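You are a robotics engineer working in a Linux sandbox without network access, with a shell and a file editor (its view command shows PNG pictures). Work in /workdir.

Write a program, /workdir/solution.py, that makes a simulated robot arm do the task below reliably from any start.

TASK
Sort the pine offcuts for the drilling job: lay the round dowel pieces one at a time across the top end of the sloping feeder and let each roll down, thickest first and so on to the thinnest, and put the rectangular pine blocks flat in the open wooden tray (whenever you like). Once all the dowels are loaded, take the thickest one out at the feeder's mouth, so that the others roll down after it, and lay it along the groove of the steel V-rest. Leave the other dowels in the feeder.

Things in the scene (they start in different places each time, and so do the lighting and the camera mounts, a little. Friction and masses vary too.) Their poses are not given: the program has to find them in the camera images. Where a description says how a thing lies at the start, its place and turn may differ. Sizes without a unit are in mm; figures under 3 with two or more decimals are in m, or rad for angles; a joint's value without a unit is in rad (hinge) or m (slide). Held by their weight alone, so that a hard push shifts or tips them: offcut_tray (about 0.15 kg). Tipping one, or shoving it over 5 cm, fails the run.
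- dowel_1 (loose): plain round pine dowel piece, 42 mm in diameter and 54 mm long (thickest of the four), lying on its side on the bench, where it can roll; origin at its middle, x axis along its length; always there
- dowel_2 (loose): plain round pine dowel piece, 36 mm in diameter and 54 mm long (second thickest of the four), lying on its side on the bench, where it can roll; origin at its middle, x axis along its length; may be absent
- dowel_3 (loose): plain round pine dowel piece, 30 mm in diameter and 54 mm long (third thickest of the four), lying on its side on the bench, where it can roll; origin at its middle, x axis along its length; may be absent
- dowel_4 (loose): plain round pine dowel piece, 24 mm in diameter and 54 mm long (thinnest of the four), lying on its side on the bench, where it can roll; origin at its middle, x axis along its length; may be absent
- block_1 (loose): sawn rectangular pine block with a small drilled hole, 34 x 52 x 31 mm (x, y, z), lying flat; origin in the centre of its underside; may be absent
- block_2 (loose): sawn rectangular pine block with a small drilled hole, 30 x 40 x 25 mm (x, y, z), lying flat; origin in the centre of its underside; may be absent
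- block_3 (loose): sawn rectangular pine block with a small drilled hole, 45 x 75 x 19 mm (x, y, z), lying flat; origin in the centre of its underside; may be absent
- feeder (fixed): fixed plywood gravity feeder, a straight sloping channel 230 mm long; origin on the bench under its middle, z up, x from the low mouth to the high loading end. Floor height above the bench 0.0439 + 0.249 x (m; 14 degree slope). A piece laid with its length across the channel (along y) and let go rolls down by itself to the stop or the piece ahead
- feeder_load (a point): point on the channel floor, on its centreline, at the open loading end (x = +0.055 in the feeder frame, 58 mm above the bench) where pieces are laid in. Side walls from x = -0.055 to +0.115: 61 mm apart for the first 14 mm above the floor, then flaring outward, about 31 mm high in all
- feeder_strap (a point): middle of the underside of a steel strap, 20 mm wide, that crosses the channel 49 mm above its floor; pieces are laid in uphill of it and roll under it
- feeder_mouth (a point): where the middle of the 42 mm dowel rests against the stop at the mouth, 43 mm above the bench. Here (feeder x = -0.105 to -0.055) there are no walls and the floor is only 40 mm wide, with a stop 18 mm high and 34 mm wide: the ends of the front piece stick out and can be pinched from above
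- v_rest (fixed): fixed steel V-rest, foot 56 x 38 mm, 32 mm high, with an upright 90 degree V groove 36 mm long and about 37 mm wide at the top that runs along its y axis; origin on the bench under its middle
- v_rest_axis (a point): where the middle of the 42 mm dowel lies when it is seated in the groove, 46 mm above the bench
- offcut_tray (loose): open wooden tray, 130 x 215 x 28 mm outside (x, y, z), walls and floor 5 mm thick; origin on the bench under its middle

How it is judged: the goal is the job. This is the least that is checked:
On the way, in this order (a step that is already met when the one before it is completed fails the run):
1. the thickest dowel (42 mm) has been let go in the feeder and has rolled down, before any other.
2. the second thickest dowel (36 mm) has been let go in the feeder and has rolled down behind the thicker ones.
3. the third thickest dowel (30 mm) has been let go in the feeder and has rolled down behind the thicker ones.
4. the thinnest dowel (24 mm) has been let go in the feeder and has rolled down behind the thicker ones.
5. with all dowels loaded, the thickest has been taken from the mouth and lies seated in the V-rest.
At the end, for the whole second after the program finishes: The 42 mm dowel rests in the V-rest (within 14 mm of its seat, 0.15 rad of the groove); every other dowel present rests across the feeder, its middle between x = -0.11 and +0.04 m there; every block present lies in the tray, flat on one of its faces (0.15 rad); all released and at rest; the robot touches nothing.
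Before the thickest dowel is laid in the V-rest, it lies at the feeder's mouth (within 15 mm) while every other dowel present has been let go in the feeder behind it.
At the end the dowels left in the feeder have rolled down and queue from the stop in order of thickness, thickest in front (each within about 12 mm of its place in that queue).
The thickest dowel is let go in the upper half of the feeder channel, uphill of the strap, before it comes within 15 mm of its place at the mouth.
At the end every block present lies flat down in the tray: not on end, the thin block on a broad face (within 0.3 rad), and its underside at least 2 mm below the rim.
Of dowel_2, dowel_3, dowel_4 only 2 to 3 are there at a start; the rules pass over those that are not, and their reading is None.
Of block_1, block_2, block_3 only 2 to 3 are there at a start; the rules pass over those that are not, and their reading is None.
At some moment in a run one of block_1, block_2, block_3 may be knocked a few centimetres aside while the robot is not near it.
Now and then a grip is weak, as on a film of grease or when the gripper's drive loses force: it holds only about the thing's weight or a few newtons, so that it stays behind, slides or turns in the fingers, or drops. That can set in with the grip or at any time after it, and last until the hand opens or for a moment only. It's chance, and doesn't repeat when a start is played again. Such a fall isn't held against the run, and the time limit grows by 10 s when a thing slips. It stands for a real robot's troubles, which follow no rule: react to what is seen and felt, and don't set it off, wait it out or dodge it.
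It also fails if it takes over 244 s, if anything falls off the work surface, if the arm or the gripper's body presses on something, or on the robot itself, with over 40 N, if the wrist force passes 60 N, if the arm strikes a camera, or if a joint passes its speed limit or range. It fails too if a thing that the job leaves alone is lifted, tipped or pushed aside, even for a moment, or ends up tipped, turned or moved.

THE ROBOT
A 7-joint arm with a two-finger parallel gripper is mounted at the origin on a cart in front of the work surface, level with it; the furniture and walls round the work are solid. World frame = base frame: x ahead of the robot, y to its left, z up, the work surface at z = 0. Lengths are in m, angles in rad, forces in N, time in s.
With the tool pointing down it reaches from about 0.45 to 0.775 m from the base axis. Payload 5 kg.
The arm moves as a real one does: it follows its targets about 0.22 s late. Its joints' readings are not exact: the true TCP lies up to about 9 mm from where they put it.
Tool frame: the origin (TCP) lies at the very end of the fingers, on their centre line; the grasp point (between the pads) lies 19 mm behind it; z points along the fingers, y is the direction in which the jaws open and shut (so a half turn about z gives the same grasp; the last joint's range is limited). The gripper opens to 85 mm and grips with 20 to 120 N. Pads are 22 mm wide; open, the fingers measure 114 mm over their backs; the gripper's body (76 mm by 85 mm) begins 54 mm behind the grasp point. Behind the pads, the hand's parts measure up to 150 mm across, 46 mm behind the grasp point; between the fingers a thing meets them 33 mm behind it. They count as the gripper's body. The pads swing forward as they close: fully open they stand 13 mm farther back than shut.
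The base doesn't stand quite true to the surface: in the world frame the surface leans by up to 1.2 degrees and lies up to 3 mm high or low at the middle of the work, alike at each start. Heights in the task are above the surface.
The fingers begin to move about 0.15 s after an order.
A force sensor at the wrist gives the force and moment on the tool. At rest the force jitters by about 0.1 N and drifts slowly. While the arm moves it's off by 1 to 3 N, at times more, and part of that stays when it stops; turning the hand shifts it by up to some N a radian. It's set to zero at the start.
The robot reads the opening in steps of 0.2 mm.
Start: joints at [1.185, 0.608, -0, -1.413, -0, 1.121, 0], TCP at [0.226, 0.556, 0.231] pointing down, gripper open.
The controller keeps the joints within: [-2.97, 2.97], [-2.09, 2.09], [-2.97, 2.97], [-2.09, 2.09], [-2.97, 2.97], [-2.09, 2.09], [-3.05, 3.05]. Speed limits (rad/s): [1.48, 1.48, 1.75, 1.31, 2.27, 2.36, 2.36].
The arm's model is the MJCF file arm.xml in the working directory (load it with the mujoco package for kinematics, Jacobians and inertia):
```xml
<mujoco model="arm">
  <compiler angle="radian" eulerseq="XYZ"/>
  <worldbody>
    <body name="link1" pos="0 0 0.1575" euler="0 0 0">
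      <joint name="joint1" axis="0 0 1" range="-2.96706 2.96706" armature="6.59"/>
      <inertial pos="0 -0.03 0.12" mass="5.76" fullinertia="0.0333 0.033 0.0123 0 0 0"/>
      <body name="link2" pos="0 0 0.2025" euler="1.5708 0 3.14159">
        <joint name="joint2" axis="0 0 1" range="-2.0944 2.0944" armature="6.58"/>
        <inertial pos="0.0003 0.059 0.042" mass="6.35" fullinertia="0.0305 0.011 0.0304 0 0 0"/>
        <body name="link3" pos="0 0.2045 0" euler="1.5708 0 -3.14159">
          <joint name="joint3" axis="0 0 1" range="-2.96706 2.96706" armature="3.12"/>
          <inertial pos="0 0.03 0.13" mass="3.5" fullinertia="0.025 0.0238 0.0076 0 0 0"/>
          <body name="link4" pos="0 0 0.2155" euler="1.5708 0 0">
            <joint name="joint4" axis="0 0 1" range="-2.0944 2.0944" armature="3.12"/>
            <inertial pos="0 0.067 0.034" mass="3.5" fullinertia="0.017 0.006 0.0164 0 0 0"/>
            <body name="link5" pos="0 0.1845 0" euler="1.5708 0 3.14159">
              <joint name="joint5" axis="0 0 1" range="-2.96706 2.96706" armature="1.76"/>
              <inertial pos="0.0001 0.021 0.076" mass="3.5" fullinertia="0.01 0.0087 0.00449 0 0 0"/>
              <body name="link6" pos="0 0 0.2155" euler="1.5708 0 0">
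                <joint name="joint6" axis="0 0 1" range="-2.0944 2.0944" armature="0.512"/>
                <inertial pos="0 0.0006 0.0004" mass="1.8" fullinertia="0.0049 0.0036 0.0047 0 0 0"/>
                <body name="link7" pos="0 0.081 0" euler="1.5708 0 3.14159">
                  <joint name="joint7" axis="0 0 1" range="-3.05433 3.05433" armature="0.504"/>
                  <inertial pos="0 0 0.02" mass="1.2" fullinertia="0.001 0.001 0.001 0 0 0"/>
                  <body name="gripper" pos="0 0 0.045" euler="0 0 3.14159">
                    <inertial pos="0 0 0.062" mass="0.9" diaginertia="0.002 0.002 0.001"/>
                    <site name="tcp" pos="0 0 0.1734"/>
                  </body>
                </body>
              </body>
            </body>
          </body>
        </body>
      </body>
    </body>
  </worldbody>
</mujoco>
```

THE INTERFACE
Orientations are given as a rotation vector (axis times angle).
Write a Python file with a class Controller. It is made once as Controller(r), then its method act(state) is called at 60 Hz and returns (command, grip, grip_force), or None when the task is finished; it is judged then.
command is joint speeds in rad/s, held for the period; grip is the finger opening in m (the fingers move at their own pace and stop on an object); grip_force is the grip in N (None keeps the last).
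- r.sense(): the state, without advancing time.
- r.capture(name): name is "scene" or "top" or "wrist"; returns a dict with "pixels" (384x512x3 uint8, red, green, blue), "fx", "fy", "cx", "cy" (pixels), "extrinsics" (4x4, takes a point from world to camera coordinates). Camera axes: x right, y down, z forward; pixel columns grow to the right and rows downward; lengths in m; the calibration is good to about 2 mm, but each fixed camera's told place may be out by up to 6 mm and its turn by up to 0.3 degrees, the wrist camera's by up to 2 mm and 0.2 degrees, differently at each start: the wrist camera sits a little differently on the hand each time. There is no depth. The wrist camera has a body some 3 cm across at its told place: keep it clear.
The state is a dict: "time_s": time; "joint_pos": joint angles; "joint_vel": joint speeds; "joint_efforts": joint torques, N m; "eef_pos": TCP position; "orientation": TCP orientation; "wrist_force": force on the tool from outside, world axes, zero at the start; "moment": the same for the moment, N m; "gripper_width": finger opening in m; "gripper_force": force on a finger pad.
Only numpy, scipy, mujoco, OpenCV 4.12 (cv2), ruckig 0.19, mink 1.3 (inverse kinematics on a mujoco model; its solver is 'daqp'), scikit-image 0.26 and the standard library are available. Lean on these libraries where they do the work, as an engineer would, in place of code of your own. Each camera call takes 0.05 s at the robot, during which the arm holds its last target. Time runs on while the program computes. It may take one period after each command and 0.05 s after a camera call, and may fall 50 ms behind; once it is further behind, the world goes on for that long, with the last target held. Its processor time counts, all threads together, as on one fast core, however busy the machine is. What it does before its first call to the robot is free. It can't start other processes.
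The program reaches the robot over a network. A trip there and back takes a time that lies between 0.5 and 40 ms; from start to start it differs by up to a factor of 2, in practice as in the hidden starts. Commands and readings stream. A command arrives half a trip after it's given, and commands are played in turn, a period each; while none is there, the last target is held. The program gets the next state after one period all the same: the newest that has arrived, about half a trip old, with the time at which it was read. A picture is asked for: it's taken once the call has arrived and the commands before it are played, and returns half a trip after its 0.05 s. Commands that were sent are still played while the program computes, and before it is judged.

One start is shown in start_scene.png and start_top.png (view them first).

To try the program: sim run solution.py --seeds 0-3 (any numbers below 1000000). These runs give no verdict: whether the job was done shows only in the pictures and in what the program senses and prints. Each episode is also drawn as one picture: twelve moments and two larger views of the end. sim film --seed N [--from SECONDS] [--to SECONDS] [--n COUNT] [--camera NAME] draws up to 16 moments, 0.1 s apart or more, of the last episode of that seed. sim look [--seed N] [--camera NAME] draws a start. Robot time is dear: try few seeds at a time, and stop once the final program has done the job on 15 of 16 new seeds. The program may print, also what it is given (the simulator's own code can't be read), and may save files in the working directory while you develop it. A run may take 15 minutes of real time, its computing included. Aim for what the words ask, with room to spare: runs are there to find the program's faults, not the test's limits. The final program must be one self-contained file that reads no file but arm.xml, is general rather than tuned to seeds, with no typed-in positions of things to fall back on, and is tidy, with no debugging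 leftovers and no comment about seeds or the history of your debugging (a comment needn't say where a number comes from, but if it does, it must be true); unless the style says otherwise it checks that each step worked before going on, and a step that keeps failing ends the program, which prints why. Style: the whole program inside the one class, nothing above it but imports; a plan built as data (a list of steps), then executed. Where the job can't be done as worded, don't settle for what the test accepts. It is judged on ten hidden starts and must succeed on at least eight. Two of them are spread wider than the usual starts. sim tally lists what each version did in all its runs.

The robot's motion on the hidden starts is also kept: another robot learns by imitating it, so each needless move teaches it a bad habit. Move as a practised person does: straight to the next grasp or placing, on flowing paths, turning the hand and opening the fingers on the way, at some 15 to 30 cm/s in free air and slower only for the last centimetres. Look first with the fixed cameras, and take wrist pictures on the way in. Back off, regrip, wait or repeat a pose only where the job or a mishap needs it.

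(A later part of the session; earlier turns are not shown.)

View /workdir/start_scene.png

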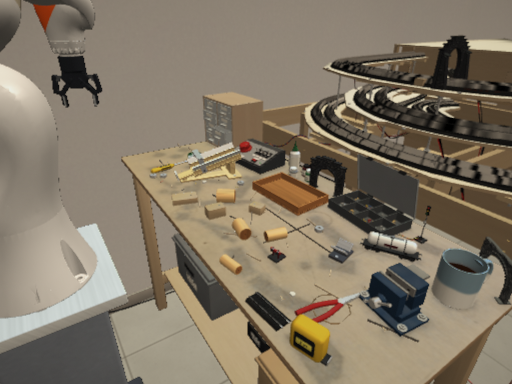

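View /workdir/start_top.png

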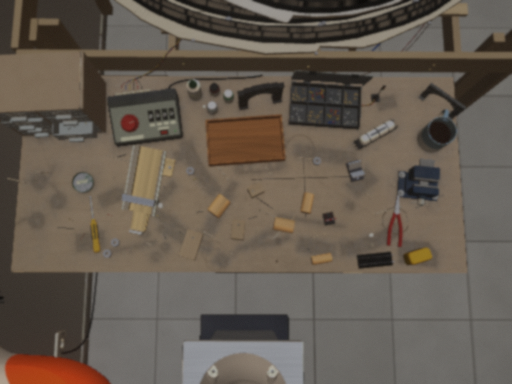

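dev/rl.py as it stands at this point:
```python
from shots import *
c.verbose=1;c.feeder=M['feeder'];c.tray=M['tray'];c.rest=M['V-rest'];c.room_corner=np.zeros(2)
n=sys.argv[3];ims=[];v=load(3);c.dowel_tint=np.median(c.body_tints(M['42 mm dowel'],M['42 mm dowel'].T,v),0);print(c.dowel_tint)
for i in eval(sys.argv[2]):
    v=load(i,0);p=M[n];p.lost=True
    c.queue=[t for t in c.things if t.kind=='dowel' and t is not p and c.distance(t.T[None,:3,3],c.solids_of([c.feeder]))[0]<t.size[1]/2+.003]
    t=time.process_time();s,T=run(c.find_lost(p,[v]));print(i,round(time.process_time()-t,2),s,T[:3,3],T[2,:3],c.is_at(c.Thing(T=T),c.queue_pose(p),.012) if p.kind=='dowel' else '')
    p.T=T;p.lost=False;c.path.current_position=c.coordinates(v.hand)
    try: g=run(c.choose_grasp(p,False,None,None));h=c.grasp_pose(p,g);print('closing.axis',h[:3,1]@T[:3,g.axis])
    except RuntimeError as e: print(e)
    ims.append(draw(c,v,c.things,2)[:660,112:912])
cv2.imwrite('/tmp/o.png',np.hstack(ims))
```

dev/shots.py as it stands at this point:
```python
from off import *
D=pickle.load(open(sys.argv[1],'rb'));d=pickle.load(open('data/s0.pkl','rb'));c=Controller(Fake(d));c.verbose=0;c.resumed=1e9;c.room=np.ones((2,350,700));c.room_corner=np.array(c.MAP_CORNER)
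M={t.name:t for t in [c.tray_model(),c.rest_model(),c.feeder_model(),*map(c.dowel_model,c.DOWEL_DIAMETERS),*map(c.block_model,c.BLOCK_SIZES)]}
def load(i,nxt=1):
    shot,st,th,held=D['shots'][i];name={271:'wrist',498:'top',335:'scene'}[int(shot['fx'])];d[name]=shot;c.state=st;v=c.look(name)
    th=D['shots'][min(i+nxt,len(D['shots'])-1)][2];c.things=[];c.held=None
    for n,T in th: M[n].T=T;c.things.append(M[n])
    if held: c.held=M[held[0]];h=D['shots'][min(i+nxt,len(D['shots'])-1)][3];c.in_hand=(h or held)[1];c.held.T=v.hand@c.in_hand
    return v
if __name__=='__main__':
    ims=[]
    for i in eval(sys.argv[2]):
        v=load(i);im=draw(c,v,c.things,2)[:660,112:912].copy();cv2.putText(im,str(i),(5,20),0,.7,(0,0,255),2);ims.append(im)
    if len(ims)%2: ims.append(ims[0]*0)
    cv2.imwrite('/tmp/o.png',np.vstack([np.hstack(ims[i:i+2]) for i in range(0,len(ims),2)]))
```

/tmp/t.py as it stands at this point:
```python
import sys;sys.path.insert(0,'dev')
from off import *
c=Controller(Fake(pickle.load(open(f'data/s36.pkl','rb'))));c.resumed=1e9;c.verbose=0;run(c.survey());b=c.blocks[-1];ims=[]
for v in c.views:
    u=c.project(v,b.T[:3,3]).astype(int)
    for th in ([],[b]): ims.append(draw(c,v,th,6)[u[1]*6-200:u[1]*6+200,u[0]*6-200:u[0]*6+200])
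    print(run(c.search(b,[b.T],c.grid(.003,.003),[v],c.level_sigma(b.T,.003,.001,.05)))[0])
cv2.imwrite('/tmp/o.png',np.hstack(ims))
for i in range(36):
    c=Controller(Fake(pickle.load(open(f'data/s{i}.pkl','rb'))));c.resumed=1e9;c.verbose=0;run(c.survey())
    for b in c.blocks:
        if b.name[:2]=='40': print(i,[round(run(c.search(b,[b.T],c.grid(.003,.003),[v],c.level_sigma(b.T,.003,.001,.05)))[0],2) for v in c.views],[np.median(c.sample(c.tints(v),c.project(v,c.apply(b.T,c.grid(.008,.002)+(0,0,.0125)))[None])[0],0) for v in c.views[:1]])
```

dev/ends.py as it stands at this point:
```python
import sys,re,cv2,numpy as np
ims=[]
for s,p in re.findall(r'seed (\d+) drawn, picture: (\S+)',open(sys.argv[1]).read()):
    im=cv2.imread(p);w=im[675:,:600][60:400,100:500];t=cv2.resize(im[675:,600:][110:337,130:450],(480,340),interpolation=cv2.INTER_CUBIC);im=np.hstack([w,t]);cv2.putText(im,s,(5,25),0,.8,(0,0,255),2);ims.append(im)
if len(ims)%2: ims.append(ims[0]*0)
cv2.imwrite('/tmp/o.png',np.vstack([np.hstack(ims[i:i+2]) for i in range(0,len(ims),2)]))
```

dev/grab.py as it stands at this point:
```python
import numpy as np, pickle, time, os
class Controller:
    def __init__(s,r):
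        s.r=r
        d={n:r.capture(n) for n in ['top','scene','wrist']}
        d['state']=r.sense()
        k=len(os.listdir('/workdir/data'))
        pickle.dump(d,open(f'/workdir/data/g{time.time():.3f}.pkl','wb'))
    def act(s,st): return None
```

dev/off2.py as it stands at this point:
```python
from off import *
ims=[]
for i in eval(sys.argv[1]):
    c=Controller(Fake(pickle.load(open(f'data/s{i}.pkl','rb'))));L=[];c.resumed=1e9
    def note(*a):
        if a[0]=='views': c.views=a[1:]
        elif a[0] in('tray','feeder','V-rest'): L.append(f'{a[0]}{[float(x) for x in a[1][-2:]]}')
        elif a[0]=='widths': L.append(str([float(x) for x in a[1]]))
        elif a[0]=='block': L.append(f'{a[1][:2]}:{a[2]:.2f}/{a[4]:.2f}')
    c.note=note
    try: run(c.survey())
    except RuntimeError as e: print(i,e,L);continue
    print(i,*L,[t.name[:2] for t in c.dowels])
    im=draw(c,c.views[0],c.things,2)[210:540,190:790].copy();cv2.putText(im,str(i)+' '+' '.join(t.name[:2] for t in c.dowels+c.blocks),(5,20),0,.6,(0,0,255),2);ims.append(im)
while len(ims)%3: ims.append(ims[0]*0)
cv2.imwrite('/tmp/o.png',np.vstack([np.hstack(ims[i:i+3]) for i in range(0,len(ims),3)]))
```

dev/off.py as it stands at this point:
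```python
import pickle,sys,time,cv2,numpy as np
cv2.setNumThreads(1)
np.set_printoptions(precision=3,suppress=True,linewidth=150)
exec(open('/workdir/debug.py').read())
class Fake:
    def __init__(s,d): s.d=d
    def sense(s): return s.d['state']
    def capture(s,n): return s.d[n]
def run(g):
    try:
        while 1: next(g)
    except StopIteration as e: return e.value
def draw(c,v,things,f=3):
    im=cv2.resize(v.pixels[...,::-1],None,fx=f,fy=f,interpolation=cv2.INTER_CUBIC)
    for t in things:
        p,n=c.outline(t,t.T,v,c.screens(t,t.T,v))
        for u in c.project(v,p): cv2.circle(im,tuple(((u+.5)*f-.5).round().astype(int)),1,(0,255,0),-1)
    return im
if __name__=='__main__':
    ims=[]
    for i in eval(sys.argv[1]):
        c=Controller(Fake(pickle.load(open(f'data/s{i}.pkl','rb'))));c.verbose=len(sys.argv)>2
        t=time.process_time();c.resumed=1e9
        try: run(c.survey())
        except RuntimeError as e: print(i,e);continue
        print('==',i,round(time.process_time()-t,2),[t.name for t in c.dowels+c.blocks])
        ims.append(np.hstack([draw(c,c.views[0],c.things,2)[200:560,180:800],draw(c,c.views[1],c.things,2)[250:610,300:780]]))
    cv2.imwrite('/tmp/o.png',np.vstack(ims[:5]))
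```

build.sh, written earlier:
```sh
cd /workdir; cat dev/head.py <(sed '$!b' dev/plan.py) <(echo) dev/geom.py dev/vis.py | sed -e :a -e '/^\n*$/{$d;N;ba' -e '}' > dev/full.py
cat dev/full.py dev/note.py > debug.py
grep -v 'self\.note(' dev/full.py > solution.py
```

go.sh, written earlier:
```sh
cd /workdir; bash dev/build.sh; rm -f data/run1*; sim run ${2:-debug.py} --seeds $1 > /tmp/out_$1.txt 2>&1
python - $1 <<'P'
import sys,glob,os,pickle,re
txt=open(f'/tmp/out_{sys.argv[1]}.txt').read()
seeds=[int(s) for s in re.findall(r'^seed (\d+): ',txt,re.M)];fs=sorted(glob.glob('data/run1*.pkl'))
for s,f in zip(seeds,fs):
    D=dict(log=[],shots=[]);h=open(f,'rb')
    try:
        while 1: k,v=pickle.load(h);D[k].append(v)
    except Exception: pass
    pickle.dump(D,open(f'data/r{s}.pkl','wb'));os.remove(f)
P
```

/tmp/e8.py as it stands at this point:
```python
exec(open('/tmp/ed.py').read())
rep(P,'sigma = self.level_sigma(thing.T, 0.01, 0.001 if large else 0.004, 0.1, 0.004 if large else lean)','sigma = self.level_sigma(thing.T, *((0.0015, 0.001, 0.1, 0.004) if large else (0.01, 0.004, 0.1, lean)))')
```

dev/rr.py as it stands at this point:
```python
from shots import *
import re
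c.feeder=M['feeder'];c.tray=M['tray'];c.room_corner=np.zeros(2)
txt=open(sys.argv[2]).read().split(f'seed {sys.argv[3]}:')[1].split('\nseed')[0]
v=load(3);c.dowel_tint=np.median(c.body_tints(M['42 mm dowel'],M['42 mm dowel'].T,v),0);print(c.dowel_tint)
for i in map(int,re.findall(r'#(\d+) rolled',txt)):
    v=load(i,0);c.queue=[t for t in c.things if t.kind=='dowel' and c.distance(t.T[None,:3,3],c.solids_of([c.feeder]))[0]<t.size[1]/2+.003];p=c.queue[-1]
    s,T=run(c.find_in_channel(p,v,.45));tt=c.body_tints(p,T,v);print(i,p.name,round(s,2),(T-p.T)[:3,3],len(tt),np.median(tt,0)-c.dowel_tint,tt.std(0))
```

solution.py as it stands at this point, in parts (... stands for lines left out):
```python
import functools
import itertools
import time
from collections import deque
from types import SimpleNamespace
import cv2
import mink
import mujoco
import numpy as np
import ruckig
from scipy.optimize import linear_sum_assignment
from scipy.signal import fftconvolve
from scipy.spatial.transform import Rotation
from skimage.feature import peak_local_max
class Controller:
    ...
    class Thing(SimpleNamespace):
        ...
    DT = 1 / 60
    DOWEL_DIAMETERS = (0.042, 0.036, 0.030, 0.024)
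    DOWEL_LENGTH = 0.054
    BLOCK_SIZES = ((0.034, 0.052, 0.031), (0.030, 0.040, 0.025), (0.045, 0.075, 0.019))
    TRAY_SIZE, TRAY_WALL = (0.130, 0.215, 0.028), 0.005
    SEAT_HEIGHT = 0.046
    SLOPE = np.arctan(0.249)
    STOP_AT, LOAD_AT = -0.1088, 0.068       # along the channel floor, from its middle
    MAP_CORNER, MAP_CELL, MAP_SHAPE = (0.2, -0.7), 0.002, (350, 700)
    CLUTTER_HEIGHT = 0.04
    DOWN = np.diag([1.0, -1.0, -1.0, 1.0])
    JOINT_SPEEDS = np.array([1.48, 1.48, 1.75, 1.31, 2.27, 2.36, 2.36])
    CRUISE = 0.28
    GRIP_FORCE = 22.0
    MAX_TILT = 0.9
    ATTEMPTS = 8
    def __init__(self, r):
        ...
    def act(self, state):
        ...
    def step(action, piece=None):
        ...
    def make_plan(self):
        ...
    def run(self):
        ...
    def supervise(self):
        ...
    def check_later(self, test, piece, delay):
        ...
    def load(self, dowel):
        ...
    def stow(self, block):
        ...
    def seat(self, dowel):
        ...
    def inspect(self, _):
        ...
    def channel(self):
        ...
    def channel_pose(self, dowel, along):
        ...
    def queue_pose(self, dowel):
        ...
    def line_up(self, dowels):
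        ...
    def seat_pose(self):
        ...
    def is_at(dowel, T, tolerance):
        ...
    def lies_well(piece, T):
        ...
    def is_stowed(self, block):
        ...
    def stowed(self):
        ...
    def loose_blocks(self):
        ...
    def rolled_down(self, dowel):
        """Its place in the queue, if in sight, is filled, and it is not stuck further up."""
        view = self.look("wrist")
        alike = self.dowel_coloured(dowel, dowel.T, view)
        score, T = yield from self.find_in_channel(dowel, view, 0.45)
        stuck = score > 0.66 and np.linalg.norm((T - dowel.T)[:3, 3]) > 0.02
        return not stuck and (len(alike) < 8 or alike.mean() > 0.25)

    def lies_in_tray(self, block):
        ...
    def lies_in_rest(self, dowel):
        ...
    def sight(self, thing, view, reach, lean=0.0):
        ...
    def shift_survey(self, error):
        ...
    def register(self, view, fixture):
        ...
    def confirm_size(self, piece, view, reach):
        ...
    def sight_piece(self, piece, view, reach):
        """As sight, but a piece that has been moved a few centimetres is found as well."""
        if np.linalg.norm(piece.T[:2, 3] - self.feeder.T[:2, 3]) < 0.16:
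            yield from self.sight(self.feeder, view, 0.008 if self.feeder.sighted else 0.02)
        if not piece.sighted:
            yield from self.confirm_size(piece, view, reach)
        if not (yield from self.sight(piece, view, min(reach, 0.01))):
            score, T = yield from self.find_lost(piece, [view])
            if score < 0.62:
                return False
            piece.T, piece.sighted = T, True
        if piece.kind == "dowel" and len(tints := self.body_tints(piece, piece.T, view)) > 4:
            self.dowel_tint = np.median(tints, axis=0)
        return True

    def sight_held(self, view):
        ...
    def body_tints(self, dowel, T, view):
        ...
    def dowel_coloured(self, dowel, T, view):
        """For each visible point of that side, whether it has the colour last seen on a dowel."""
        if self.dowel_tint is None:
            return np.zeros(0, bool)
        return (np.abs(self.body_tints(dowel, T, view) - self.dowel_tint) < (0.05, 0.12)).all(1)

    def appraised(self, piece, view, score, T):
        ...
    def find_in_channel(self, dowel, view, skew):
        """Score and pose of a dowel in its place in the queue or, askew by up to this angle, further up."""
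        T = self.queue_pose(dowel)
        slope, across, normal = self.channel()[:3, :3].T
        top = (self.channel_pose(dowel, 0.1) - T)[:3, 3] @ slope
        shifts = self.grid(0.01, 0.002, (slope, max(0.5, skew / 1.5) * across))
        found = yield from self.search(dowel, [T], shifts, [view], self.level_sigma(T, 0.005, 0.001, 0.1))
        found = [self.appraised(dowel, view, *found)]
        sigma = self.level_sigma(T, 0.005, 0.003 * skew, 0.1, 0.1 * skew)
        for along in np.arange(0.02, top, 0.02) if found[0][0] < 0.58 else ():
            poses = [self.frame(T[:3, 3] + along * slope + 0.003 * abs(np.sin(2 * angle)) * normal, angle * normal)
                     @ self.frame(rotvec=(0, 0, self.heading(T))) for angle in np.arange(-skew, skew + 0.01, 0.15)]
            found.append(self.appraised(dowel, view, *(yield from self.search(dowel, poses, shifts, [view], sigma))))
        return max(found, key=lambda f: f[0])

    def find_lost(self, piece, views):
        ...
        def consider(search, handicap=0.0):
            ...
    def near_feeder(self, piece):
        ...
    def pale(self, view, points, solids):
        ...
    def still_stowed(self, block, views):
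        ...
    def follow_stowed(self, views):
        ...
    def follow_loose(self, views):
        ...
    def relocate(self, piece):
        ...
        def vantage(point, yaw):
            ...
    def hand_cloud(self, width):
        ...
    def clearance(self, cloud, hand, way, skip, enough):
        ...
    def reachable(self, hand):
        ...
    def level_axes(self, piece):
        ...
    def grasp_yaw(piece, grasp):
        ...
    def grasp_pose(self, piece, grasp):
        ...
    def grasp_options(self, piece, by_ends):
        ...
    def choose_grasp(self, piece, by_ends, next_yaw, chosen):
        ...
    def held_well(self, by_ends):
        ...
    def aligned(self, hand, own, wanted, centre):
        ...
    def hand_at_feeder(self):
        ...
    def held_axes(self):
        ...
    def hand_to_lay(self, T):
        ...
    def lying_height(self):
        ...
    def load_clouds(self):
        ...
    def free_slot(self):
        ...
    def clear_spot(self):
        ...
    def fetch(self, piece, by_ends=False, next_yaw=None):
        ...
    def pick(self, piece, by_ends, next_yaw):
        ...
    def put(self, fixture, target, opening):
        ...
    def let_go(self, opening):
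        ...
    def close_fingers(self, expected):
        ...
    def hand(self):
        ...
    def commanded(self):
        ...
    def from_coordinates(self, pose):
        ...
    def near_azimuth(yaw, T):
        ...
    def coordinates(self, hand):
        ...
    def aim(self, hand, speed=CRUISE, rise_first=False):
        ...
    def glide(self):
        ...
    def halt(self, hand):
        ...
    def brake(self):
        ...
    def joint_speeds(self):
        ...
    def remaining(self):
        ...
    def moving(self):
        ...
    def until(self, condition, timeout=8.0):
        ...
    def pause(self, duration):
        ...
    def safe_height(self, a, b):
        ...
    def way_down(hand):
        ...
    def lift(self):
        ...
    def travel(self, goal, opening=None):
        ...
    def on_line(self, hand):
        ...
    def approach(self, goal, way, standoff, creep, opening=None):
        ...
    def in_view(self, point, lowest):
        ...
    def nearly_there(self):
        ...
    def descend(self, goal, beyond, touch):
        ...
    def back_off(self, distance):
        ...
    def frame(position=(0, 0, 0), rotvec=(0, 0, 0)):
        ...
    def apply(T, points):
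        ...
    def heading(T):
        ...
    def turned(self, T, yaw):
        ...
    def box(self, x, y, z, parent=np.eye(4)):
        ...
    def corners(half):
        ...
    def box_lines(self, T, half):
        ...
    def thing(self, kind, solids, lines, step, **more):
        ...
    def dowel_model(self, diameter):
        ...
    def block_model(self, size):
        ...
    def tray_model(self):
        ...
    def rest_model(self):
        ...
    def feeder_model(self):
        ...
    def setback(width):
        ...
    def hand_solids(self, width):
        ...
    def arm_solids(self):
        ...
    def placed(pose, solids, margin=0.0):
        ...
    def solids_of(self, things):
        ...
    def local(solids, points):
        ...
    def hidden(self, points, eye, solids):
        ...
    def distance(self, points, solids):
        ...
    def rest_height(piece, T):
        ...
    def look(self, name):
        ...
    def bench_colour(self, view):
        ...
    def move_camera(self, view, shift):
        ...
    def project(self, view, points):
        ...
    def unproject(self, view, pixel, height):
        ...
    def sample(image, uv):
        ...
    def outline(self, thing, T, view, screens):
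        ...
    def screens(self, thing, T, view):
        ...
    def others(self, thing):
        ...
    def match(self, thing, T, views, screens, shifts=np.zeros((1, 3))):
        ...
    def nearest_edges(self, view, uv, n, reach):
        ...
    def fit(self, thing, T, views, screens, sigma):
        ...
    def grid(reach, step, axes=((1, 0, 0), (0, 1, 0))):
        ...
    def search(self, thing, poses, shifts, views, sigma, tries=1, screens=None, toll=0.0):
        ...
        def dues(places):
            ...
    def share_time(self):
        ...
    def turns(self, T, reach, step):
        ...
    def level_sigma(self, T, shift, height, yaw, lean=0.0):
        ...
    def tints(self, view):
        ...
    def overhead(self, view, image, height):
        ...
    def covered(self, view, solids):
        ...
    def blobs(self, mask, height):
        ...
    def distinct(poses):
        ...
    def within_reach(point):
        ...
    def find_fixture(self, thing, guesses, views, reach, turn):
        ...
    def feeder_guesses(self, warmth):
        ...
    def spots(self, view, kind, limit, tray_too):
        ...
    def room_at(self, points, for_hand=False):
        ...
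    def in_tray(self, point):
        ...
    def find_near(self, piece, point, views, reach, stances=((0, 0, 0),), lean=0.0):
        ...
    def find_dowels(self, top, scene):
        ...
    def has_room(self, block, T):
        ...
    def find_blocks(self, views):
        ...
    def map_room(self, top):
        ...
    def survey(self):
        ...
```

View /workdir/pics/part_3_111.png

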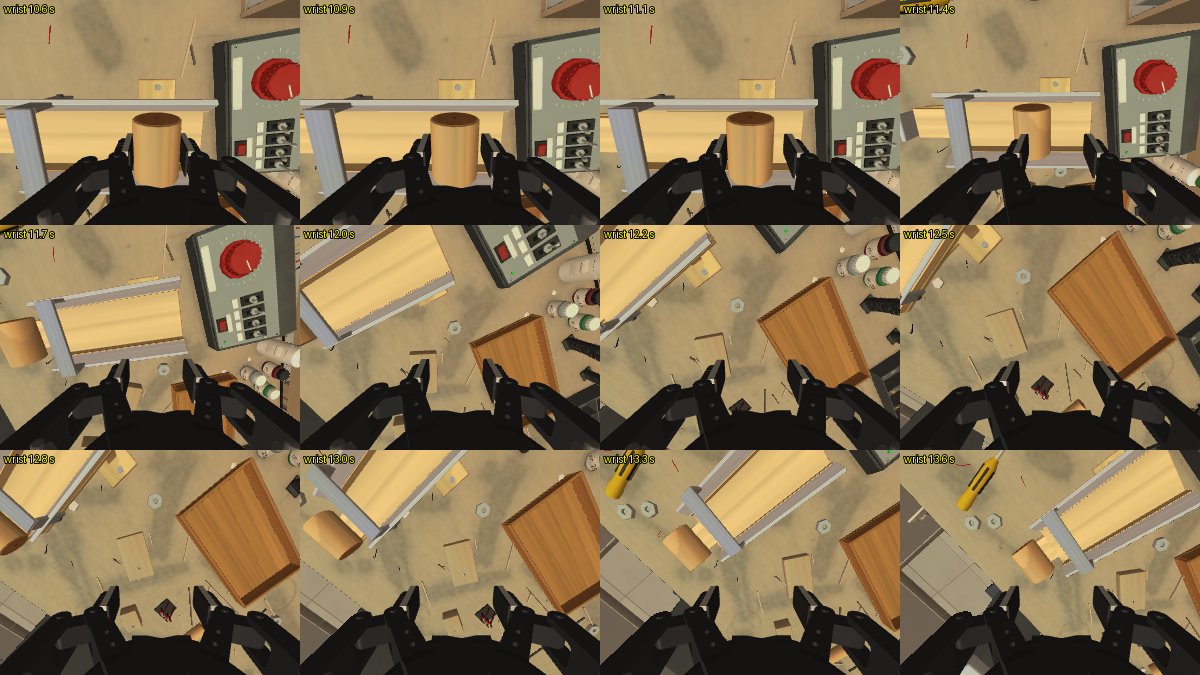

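```bash
cd /workdir && python - <<'E'
exec(open('/tmp/ed.py').read())
rep(P,'top = (self.channel_pose(dowel, 0.1) - T)[:3, 3] @ slope','top = (self.channel_pose(dowel, self.LOAD_AT - 0.008) - T)[:3, 3] @ slope')
rep(P,'for along in np.arange(0.02, top, 0.02) if','for along in np.arange(top, 0.01, -0.02) if')
rep(P,'stuck = score > 0.66 and','stuck = score > 0.68 and')
E
bash dev/build.sh; export OMP_NUM_THREADS=1; python dev/rr.py data/r15.pkl /tmp/out_14-17.txt 15 2>/dev/null; python dev/rr.py data/r104.pkl /tmp/out_103-106.txt 104 2>/dev/null; python dev/rl.py data/r8.pkl 7, "42 mm dowel"; bash dev/go.sh 111; grep -E "^seed|rolled|s, |Done" /tmp/out_111.txt
```

```text
[0.121 0.31 ]
8 42 mm dowel 0.43 [ 0.075 -0.019  0.02 ] 25 [-0.023 -0.045] [0.003 0.005]
15 36 mm dowel 0.47 [-0.001 -0.003 -0.001] 15 [-0.01 -0.02] [0.022 0.074]
22 30 mm dowel 0.58 [-0.001 -0.001 -0.001] 25 [-0.001 -0.003] [0.012 0.031]
[0.125 0.369]
8 42 mm dowel 0.84 [-0.001 -0.003 -0.   ] 23 [0.01  0.031] [0.007 0.016]
15 36 mm dowel 0.44 [ 0.036 -0.011  0.01 ] 25 [-0.017 -0.042] [0.003 0.005]
22 30 mm dowel 0.73 [-0.001 -0.    -0.   ] 15 [0.008 0.019] [0.004 0.007]
[0.11  0.336]
7 0.29 0.7196616157424066 [0.541 0.279 0.078] [0.146 0.122 0.982] False
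10.41 #1 grasp None 0.0
there is no room to grasp the 42 mm dowel
seed 111: ran (64.89 s, 1.03 s of it while the program computed)
    12.14 #8 rolled 0.4226 [ 0.074 -0.006  0.02 ] 9 0
    12.1 s, load: the 42 mm dowel is not in its place
    24.34 #16 rolled 0.7243 [-0.001 -0.002  0.   ] 10 5
    32.27 #23 rolled 0.7326 [-0.002 -0.002 -0.   ] 25 13
    Done
seed 111 drawn, picture: /workdir/pics/film_77_111.png
```

```bash
cd /workdir && export OMP_NUM_THREADS=1; python dev/shots.py data/r111.pkl 3,8,16,23; cat > /tmp/t.py <<'E'
import sys;sys.path.insert(0,'dev')
from shots import *
c.feeder=M['feeder']
for i,n in ((3,'42'),(8,'42'),(9,'42'),(16,'36'),(23,'30')):
    v=load(i,1 if i in (3,9) else 0);p=M[n+' mm dowel'] if n+' mm dowel' in [t.name for t in c.things] else M['24 mm dowel'];t=c.body_tints(p,p.T,v);print(i,np.median(t,0),t.T.round(2))
E
python /tmp/t.py data/r111.pkl
```

View /tmp/o.png

```text
3 [0.102 0.361] [[0.1  0.1  0.09 0.09 0.1  0.09 0.1  0.1  0.1  0.11 0.1  0.1  0.1  0.1  0.11 0.14 0.15 0.15 0.15 0.15 0.17 0.17 0.18 0.17 0.18]
 [0.33 0.34 0.34 0.34 0.34 0.34 0.33 0.33 0.32 0.33 0.36 0.36 0.36 0.35 0.36 0.42 0.42 0.43 0.42 0.42 0.45 0.44 0.45 0.45 0.45]]
8 [0.195 0.491] [[0.19 0.19 0.19 0.19 0.19 0.2  0.19 0.2  0.19]
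 [0.48 0.47 0.49 0.49 0.5  0.49 0.48 0.5  0.48]]
9 [0.149 0.425] [[0.09 0.09 0.1  0.09 0.1  0.1  0.1  0.1  0.1  0.09 0.15 0.15 0.14 0.15 0.14 0.16 0.17 0.17 0.17 0.17 0.16 0.17 0.18 0.17 0.17]
 [0.33 0.32 0.32 0.32 0.32 0.38 0.37 0.37 0.36 0.35 0.43 0.42 0.41 0.43 0.41 0.45 0.45 0.45 0.45 0.44 0.44 0.43 0.45 0.45 0.46]]
16 [nan nan] []
23 [0.098 0.325] [[0.1  0.1  0.1  0.1  0.1 ]
 [0.33 0.33 0.33 0.32 0.32]]
numpy/_core/fromnumeric.py:3860: RuntimeWarning: Mean of empty slice.
  return _methods._mean(a, axis=axis, dtype=dtype,
numpy/_core/_methods.py:136: RuntimeWarning: invalid value encountered in divide
  ret = um.true_divide(
```

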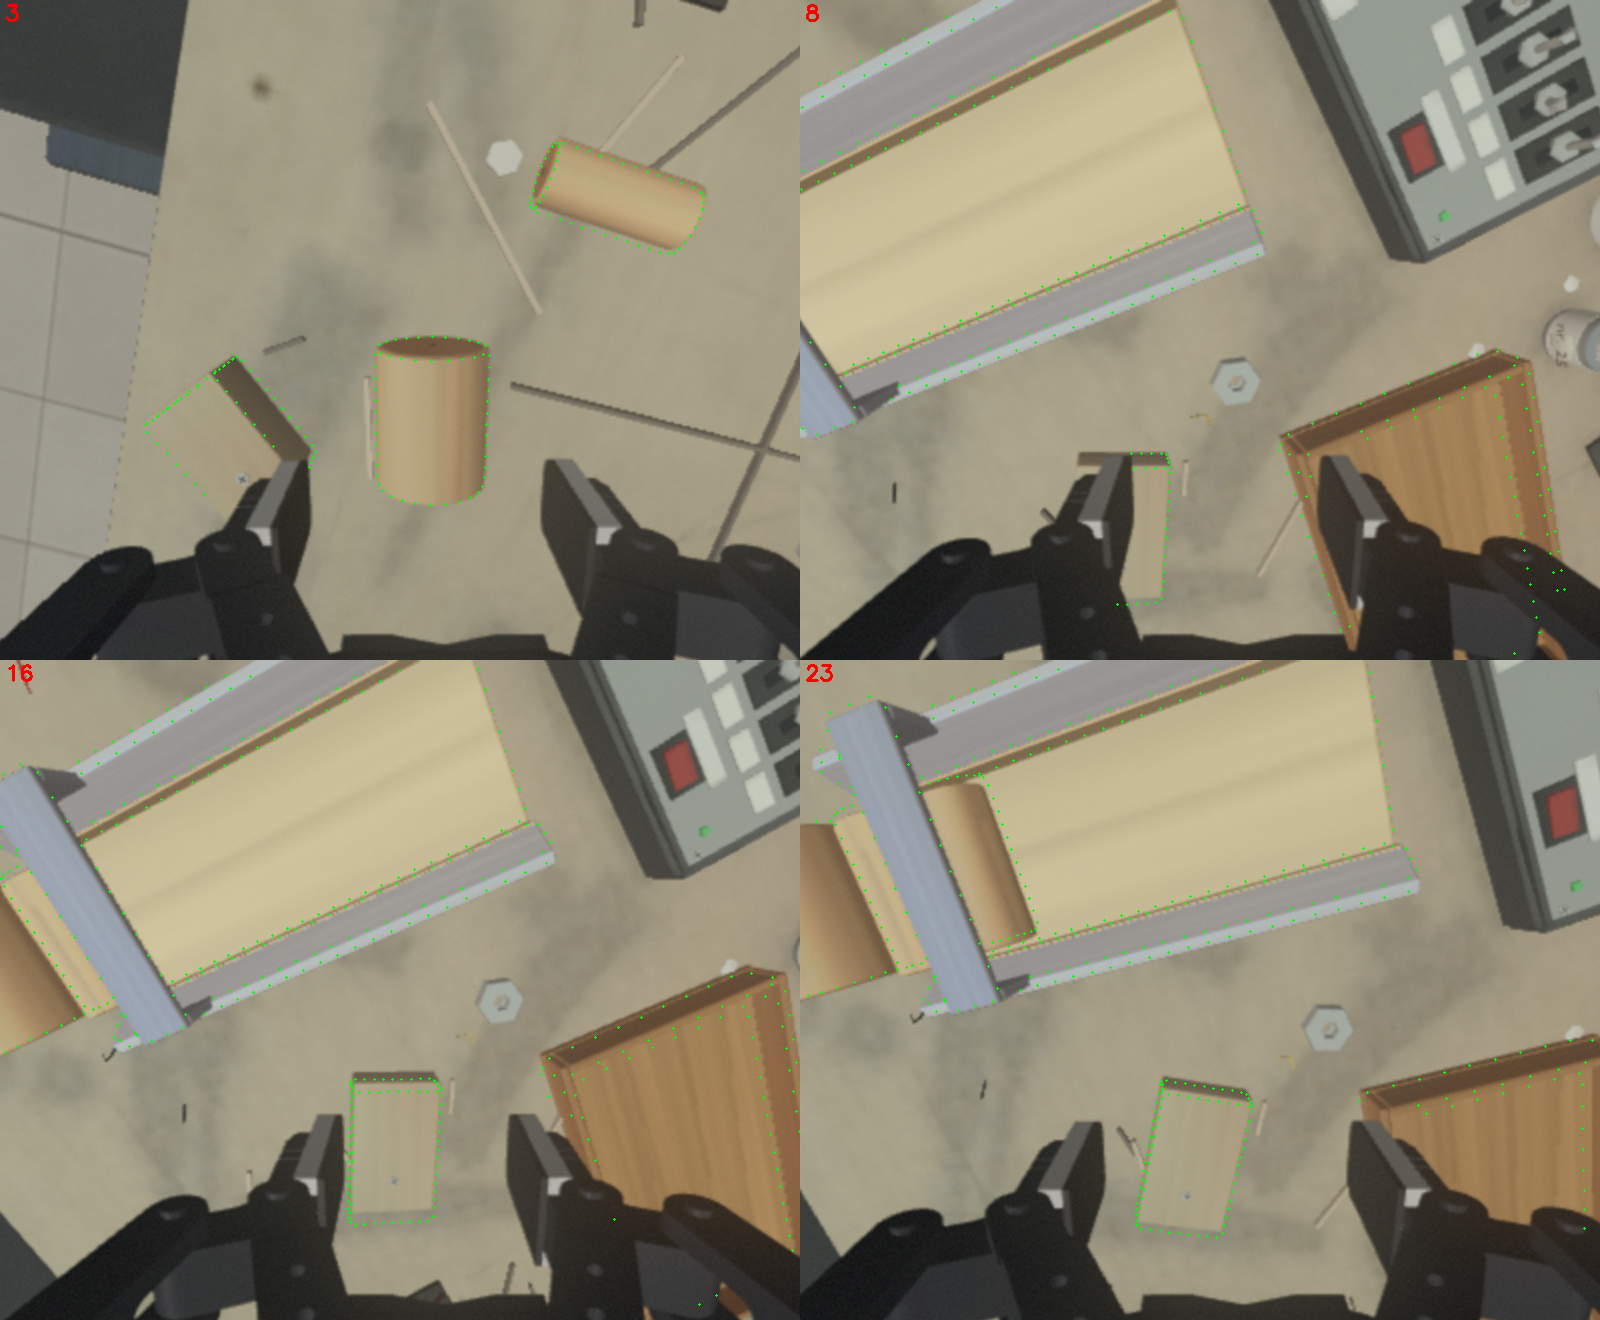

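```bash
cd /workdir && python - <<'E'
exec(open('/tmp/ed.py').read())
rep(P,'self.dowel_tint = np.median(tints, axis=0)','self.dowel_tint = np.percentile(tints, 25, axis=0)')
rep(P,'''whether it has the colour last seen on a dowel."""''','''whether it has the colour last seen on a dowel, or
        the redder one that it takes in the shade."""''')
rep(P,'        return (np.abs(self.body_tints(dowel, T, view) - self.dowel_tint) < (0.05, 0.12)).all(1)','''        redder = self.body_tints(dowel, T, view) - self.dowel_tint
        return ((redder > (-0.04, -0.1)) & (redder < (0.13, 0.23))).all(1)''')
s=open('dev/rr.py').read().replace("np.median(c.body_tints(M['42 mm dowel'],M['42 mm dowel'].T,v),0);print(c.dowel_tint)","np.percentile(c.body_tints(M['42 mm dowel'],M['42 mm dowel'].T,v),25,axis=0)").replace("len(tt),np.median(tt,0)-c.dowel_tint,tt.std(0))","len(a:=c.dowel_coloured(p,p.T,v)),a.sum(),end=' | ')")+"print()\n"
open('dev/rr.py','w').write(s)
E
bash dev/build.sh; export OMP_NUM_THREADS=1; for a in "111 111" "14 14-17" "15 14-17" "16 14-17" "17 14-17" "103 103-106" "104 103-106" "105 103-106" "106 103-106"; do set -- $a; python dev/rr.py data/r$1.pkl /tmp/out_$2.txt $1 2>/dev/null | sed -E 's/ mm dowel//g'; done; md5sum solution.py;  sim run solution.py --seeds 120-125 2>&1 | tee /tmp/f2.txt | grep -vE "drawn|printed"; python dev/ends.py /tmp/f2.txt
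```

View /tmp/o.png

```text
8 42 0.57 [ 0.017 -0.001  0.004] 9 9 | 16 30 0.72 [-0.001 -0.002  0.   ] 10 5 | 23 24 0.88 [-0.002 -0.002 -0.   ] 25 25 | 
8 42 0.88 [-0.001 -0.    -0.001] 25 25 | 15 36 0.82 [-0.001 -0.001  0.001] 25 25 | 22 30 0.79 [-0.001 -0.001 -0.   ] 20 20 | 29 24 0.85 [-0.002 -0.001 -0.   ] 25 25 | 
8 42 0.43 [ 0.075 -0.019  0.02 ] 19 17 | 15 36 0.47 [-0.001 -0.003 -0.001] 15 10 | 22 30 0.58 [-0.001 -0.001 -0.001] 25 25 | 
8 42 0.89 [-0.001 -0.001 -0.   ] 25 25 | 15 36 0.79 [ 0.    -0.001  0.   ] 10 10 | 22 24 0.76 [-0.001 -0.     0.   ] 20 20 | 
8 42 0.9 [-0.    -0.002 -0.   ] 25 25 | 15 36 0.76 [-0.003  0.    -0.   ] 25 25 | 22 30 0.78 [-0.002 -0.    -0.   ] 20 20 | 
8 42 0.91 [-0.001  0.    -0.   ] 25 25 | 15 36 0.86 [-0.    -0.001  0.   ] 15 15 | 22 30 0.77 [-0.003  0.    -0.001] 20 20 | 
8 42 0.84 [-0.001 -0.003 -0.   ] 23 23 | 15 36 0.44 [ 0.036 -0.011  0.01 ] 8 8 | 22 30 0.73 [-0.001 -0.    -0.   ] 15 15 | 
8 42 0.93 [-0.    -0.004  0.   ] 24 24 | 15 36 0.64 [-0.002 -0.003 -0.001] 5 5 | 22 30 0.74 [-0.002 -0.002 -0.   ] 20 20 | 29 24 0.69 [-0.002 -0.002 -0.   ] 25 25 | 
8 42 0.86 [-0.    -0.003 -0.   ] 25 25 | 15 36 0.86 [-0.001 -0.     0.   ] 10 10 | 22 24 0.76 [-0.002 -0.001 -0.   ] 15 15 | 
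abdf7217ba678272224a458c562348ec  solution.py
seed 120: ran (54.71 s, 1.4 s of it while the program computed)
  peaks (forces smoothed over 0.04 s; joint_speed as a share of its limit): {'wrist_N': 25.33, 'joint_speed': 0.72}
    5.9 s, load: the 42 mm dowel slipped out
    Done
seed 121: ran (51.96 s, 1.2 s of it while the program computed)
  peaks (forces smoothed over 0.04 s; joint_speed as a share of its limit): {'wrist_N': 12.92, 'joint_speed': 0.73}
    Done
seed 122: ran (59.39 s, 1.0 s of it while the program computed)
  peaks (forces smoothed over 0.04 s; joint_speed as a share of its limit): {'wrist_N': 24.76, 'joint_speed': 0.73}
    Done
seed 123: ran (50.83 s, 1.15 s of it while the program computed)
  peaks (forces smoothed over 0.04 s; joint_speed as a share of its limit): {'wrist_N': 28.98, 'joint_speed': 0.75}
    Done
seed 124: ran (53.79 s, 1.12 s of it while the program computed)
  peaks (forces smoothed over 0.04 s; joint_speed as a share of its limit): {'wrist_N': 28.23, 'joint_speed': 0.72}
    6.7 s, load: the 42 mm dowel slipped out
    Done
seed 125: ran (60.09 s, 0.85 s of it while the program computed)
  peaks (forces smoothed over 0.04 s; joint_speed as a share of its limit): {'wrist_N': 23.26, 'joint_speed': 0.73}
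    Done
6 run
```

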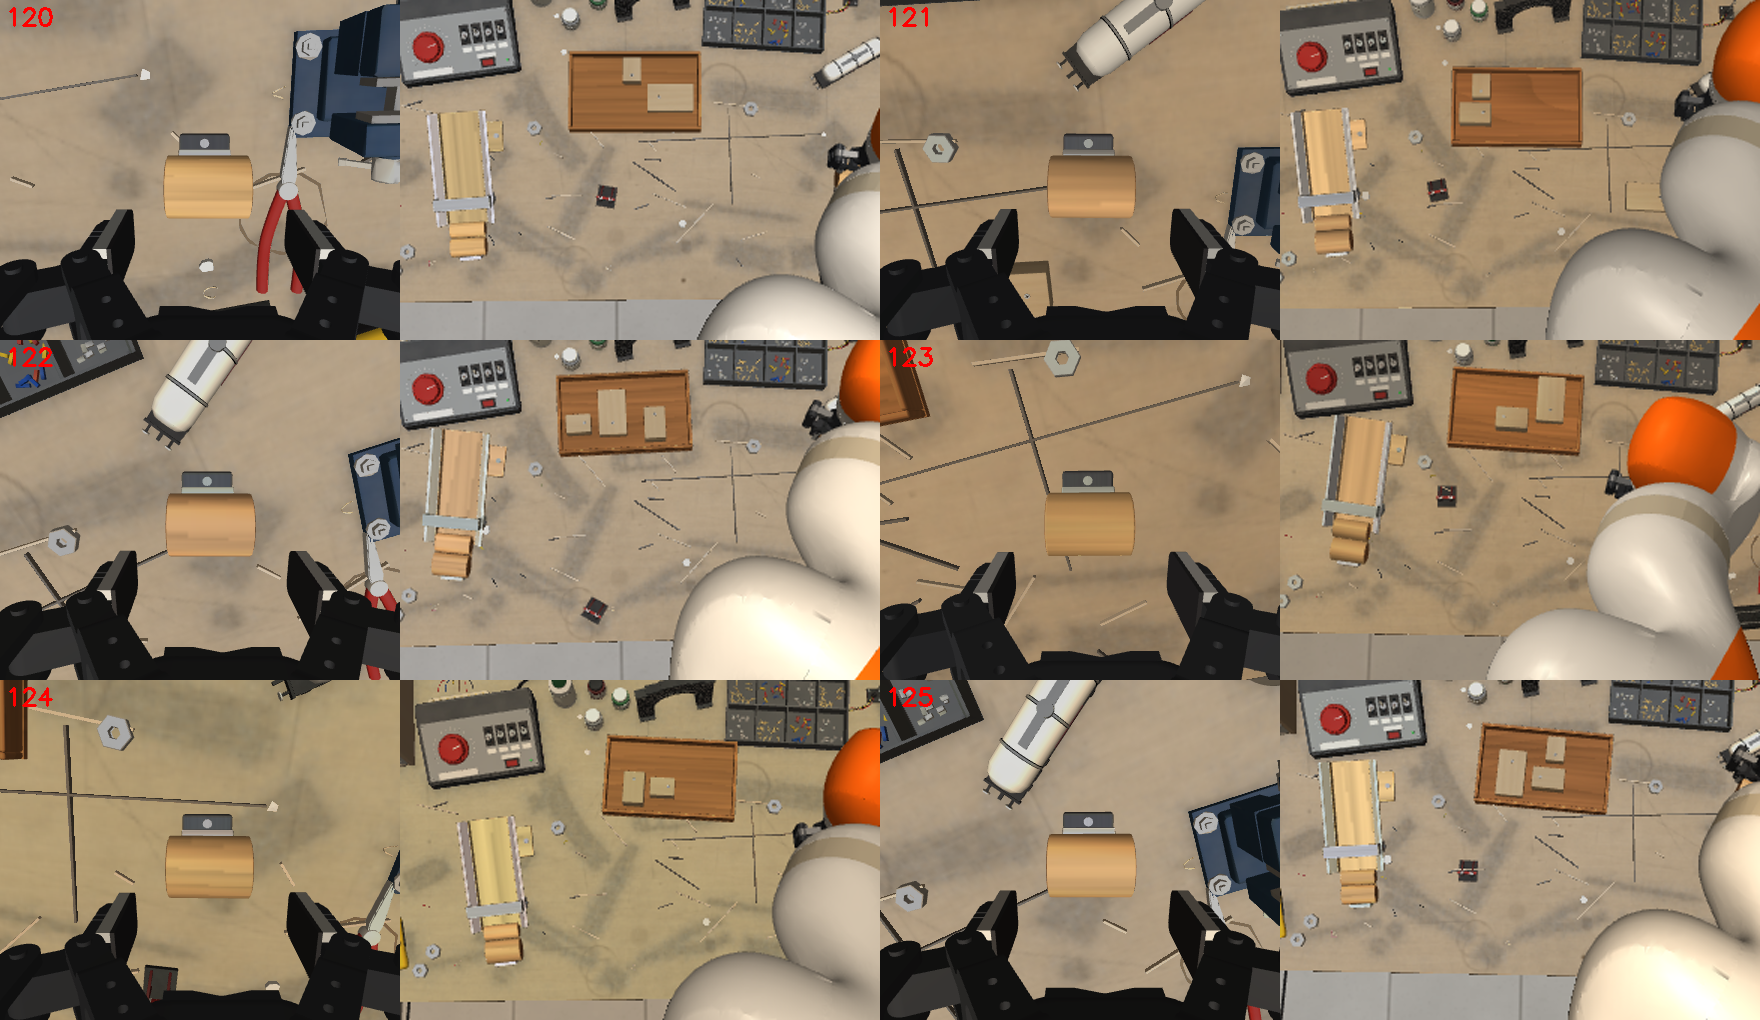

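```bash
cd /workdir && export OMP_NUM_THREADS=1; sim run dev/grab.py --seeds 121 >/dev/null; mv data/g*.pkl data/s37.pkl; python dev/off2.py 37,; cat > /tmp/t.py <<'E'
import sys;sys.path.insert(0,'dev')
from off import *
c=Controller(Fake(pickle.load(open(f'data/s37.pkl','rb'))));c.resumed=1e9;c.verbose=0;run(c.survey())
top,scene=c.views;bl=c.blocks;c.things=[t for t in c.things if t.kind!='block']
print([b.T[:2,3] for b in bl])
ims=[]
for v in (top,scene):
    S=c.spots(v,'block',12,False);print(v.name,[p[:2] for p in S]);im=draw(c,v,c.things,3)
    for k,p in enumerate(S): cv2.putText(im,str(k),tuple((c.project(v,p)*3).astype(int)),0,.6,(0,0,255),2)
    ims.append(im[300:900,200:1400] if v is top else im[400:1000,300:1500])
    for p in S:
        s,T=run(c.find_near(c.block_model(c.BLOCK_SIZES[2]),p,[scene,top],.024));print('  ',p[:2],round(s,2),T[:2,3])
cv2.imwrite('/tmp/o.png',np.vstack(ims))
E
python /tmp/t.py
```

View /tmp/o.png

```text
37 tray[0.58] feeder[0.6, 0.62] V-rest[0.32, 0.56] [23.5, 34.1, 38.7] 52:0.67/0.58 40:0.66/0.63 ['42', '36', '24']
[array([0.544, 0.036]), array([0.422, 0.099])]
top [array([0.544, 0.046]), array([0.426, 0.104]), array([ 0.491, -0.265]), array([ 0.705, -0.194]), array([ 0.699, -0.287]), array([0.632, 0.233]), array([ 0.607, -0.28 ]), array([0.577, 0.369]), array([0.496, 0.194]), array([ 0.537, -0.384]), array([0.591, 0.165]), array([0.664, 0.387])]
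   [0.544 0.046] 0.41 [0.551 0.047]
   [0.426 0.104] 0.32 [0.435 0.091]
   [ 0.491 -0.265] 0.65 [ 0.502 -0.238]
   [ 0.705 -0.194] 0.22 [ 0.704 -0.192]
   [ 0.699 -0.287] 0.22 [ 0.692 -0.264]
   [0.632 0.233] 0.27 [0.622 0.246]
   [ 0.607 -0.28 ] 0.31 [ 0.618 -0.265]
   [0.577 0.369] 0.33 [0.594 0.365]
   [0.496 0.194] 0.27 [0.507 0.209]
   [ 0.537 -0.384] 0.25 [ 0.517 -0.388]
   [0.591 0.165] 0.25 [0.567 0.186]
   [0.664 0.387] 0.22 [0.64  0.377]
scene [array([ 0.673, -0.399]), array([ 0.696, -0.293]), array([0.539, 0.044]), array([0.417, 0.086]), array([ 0.497, -0.276]), array([0.546, 0.549]), array([ 0.479, -0.221]), array([ 0.689, -0.204]), array([0.628, 0.286]), array([ 0.59 , -0.281]), array([0.669, 0.198]), array([0.36, 0.11])]
   [ 0.673 -0.399] 0.22 [ 0.663 -0.424]
   [ 0.696 -0.293] 0.24 [ 0.69  -0.268]
   [0.539 0.044] 0.39 [0.55  0.047]
   [0.417 0.086] 0.31 [0.405 0.092]
   [ 0.497 -0.276] 0.36 [ 0.501 -0.254]
   [0.546 0.549] 0.26 [0.546 0.543]
   [ 0.479 -0.221] 0.66 [ 0.503 -0.237]
   [ 0.689 -0.204] 0.22 [ 0.704 -0.191]
   [0.628 0.286] 0.44 [0.608 0.261]
   [ 0.59  -0.281] 0.27 [ 0.615 -0.262]
   [0.669 0.198] 0.26 [0.657 0.171]
   [0.36 0.11] 0.32 [0.347 0.128]
```

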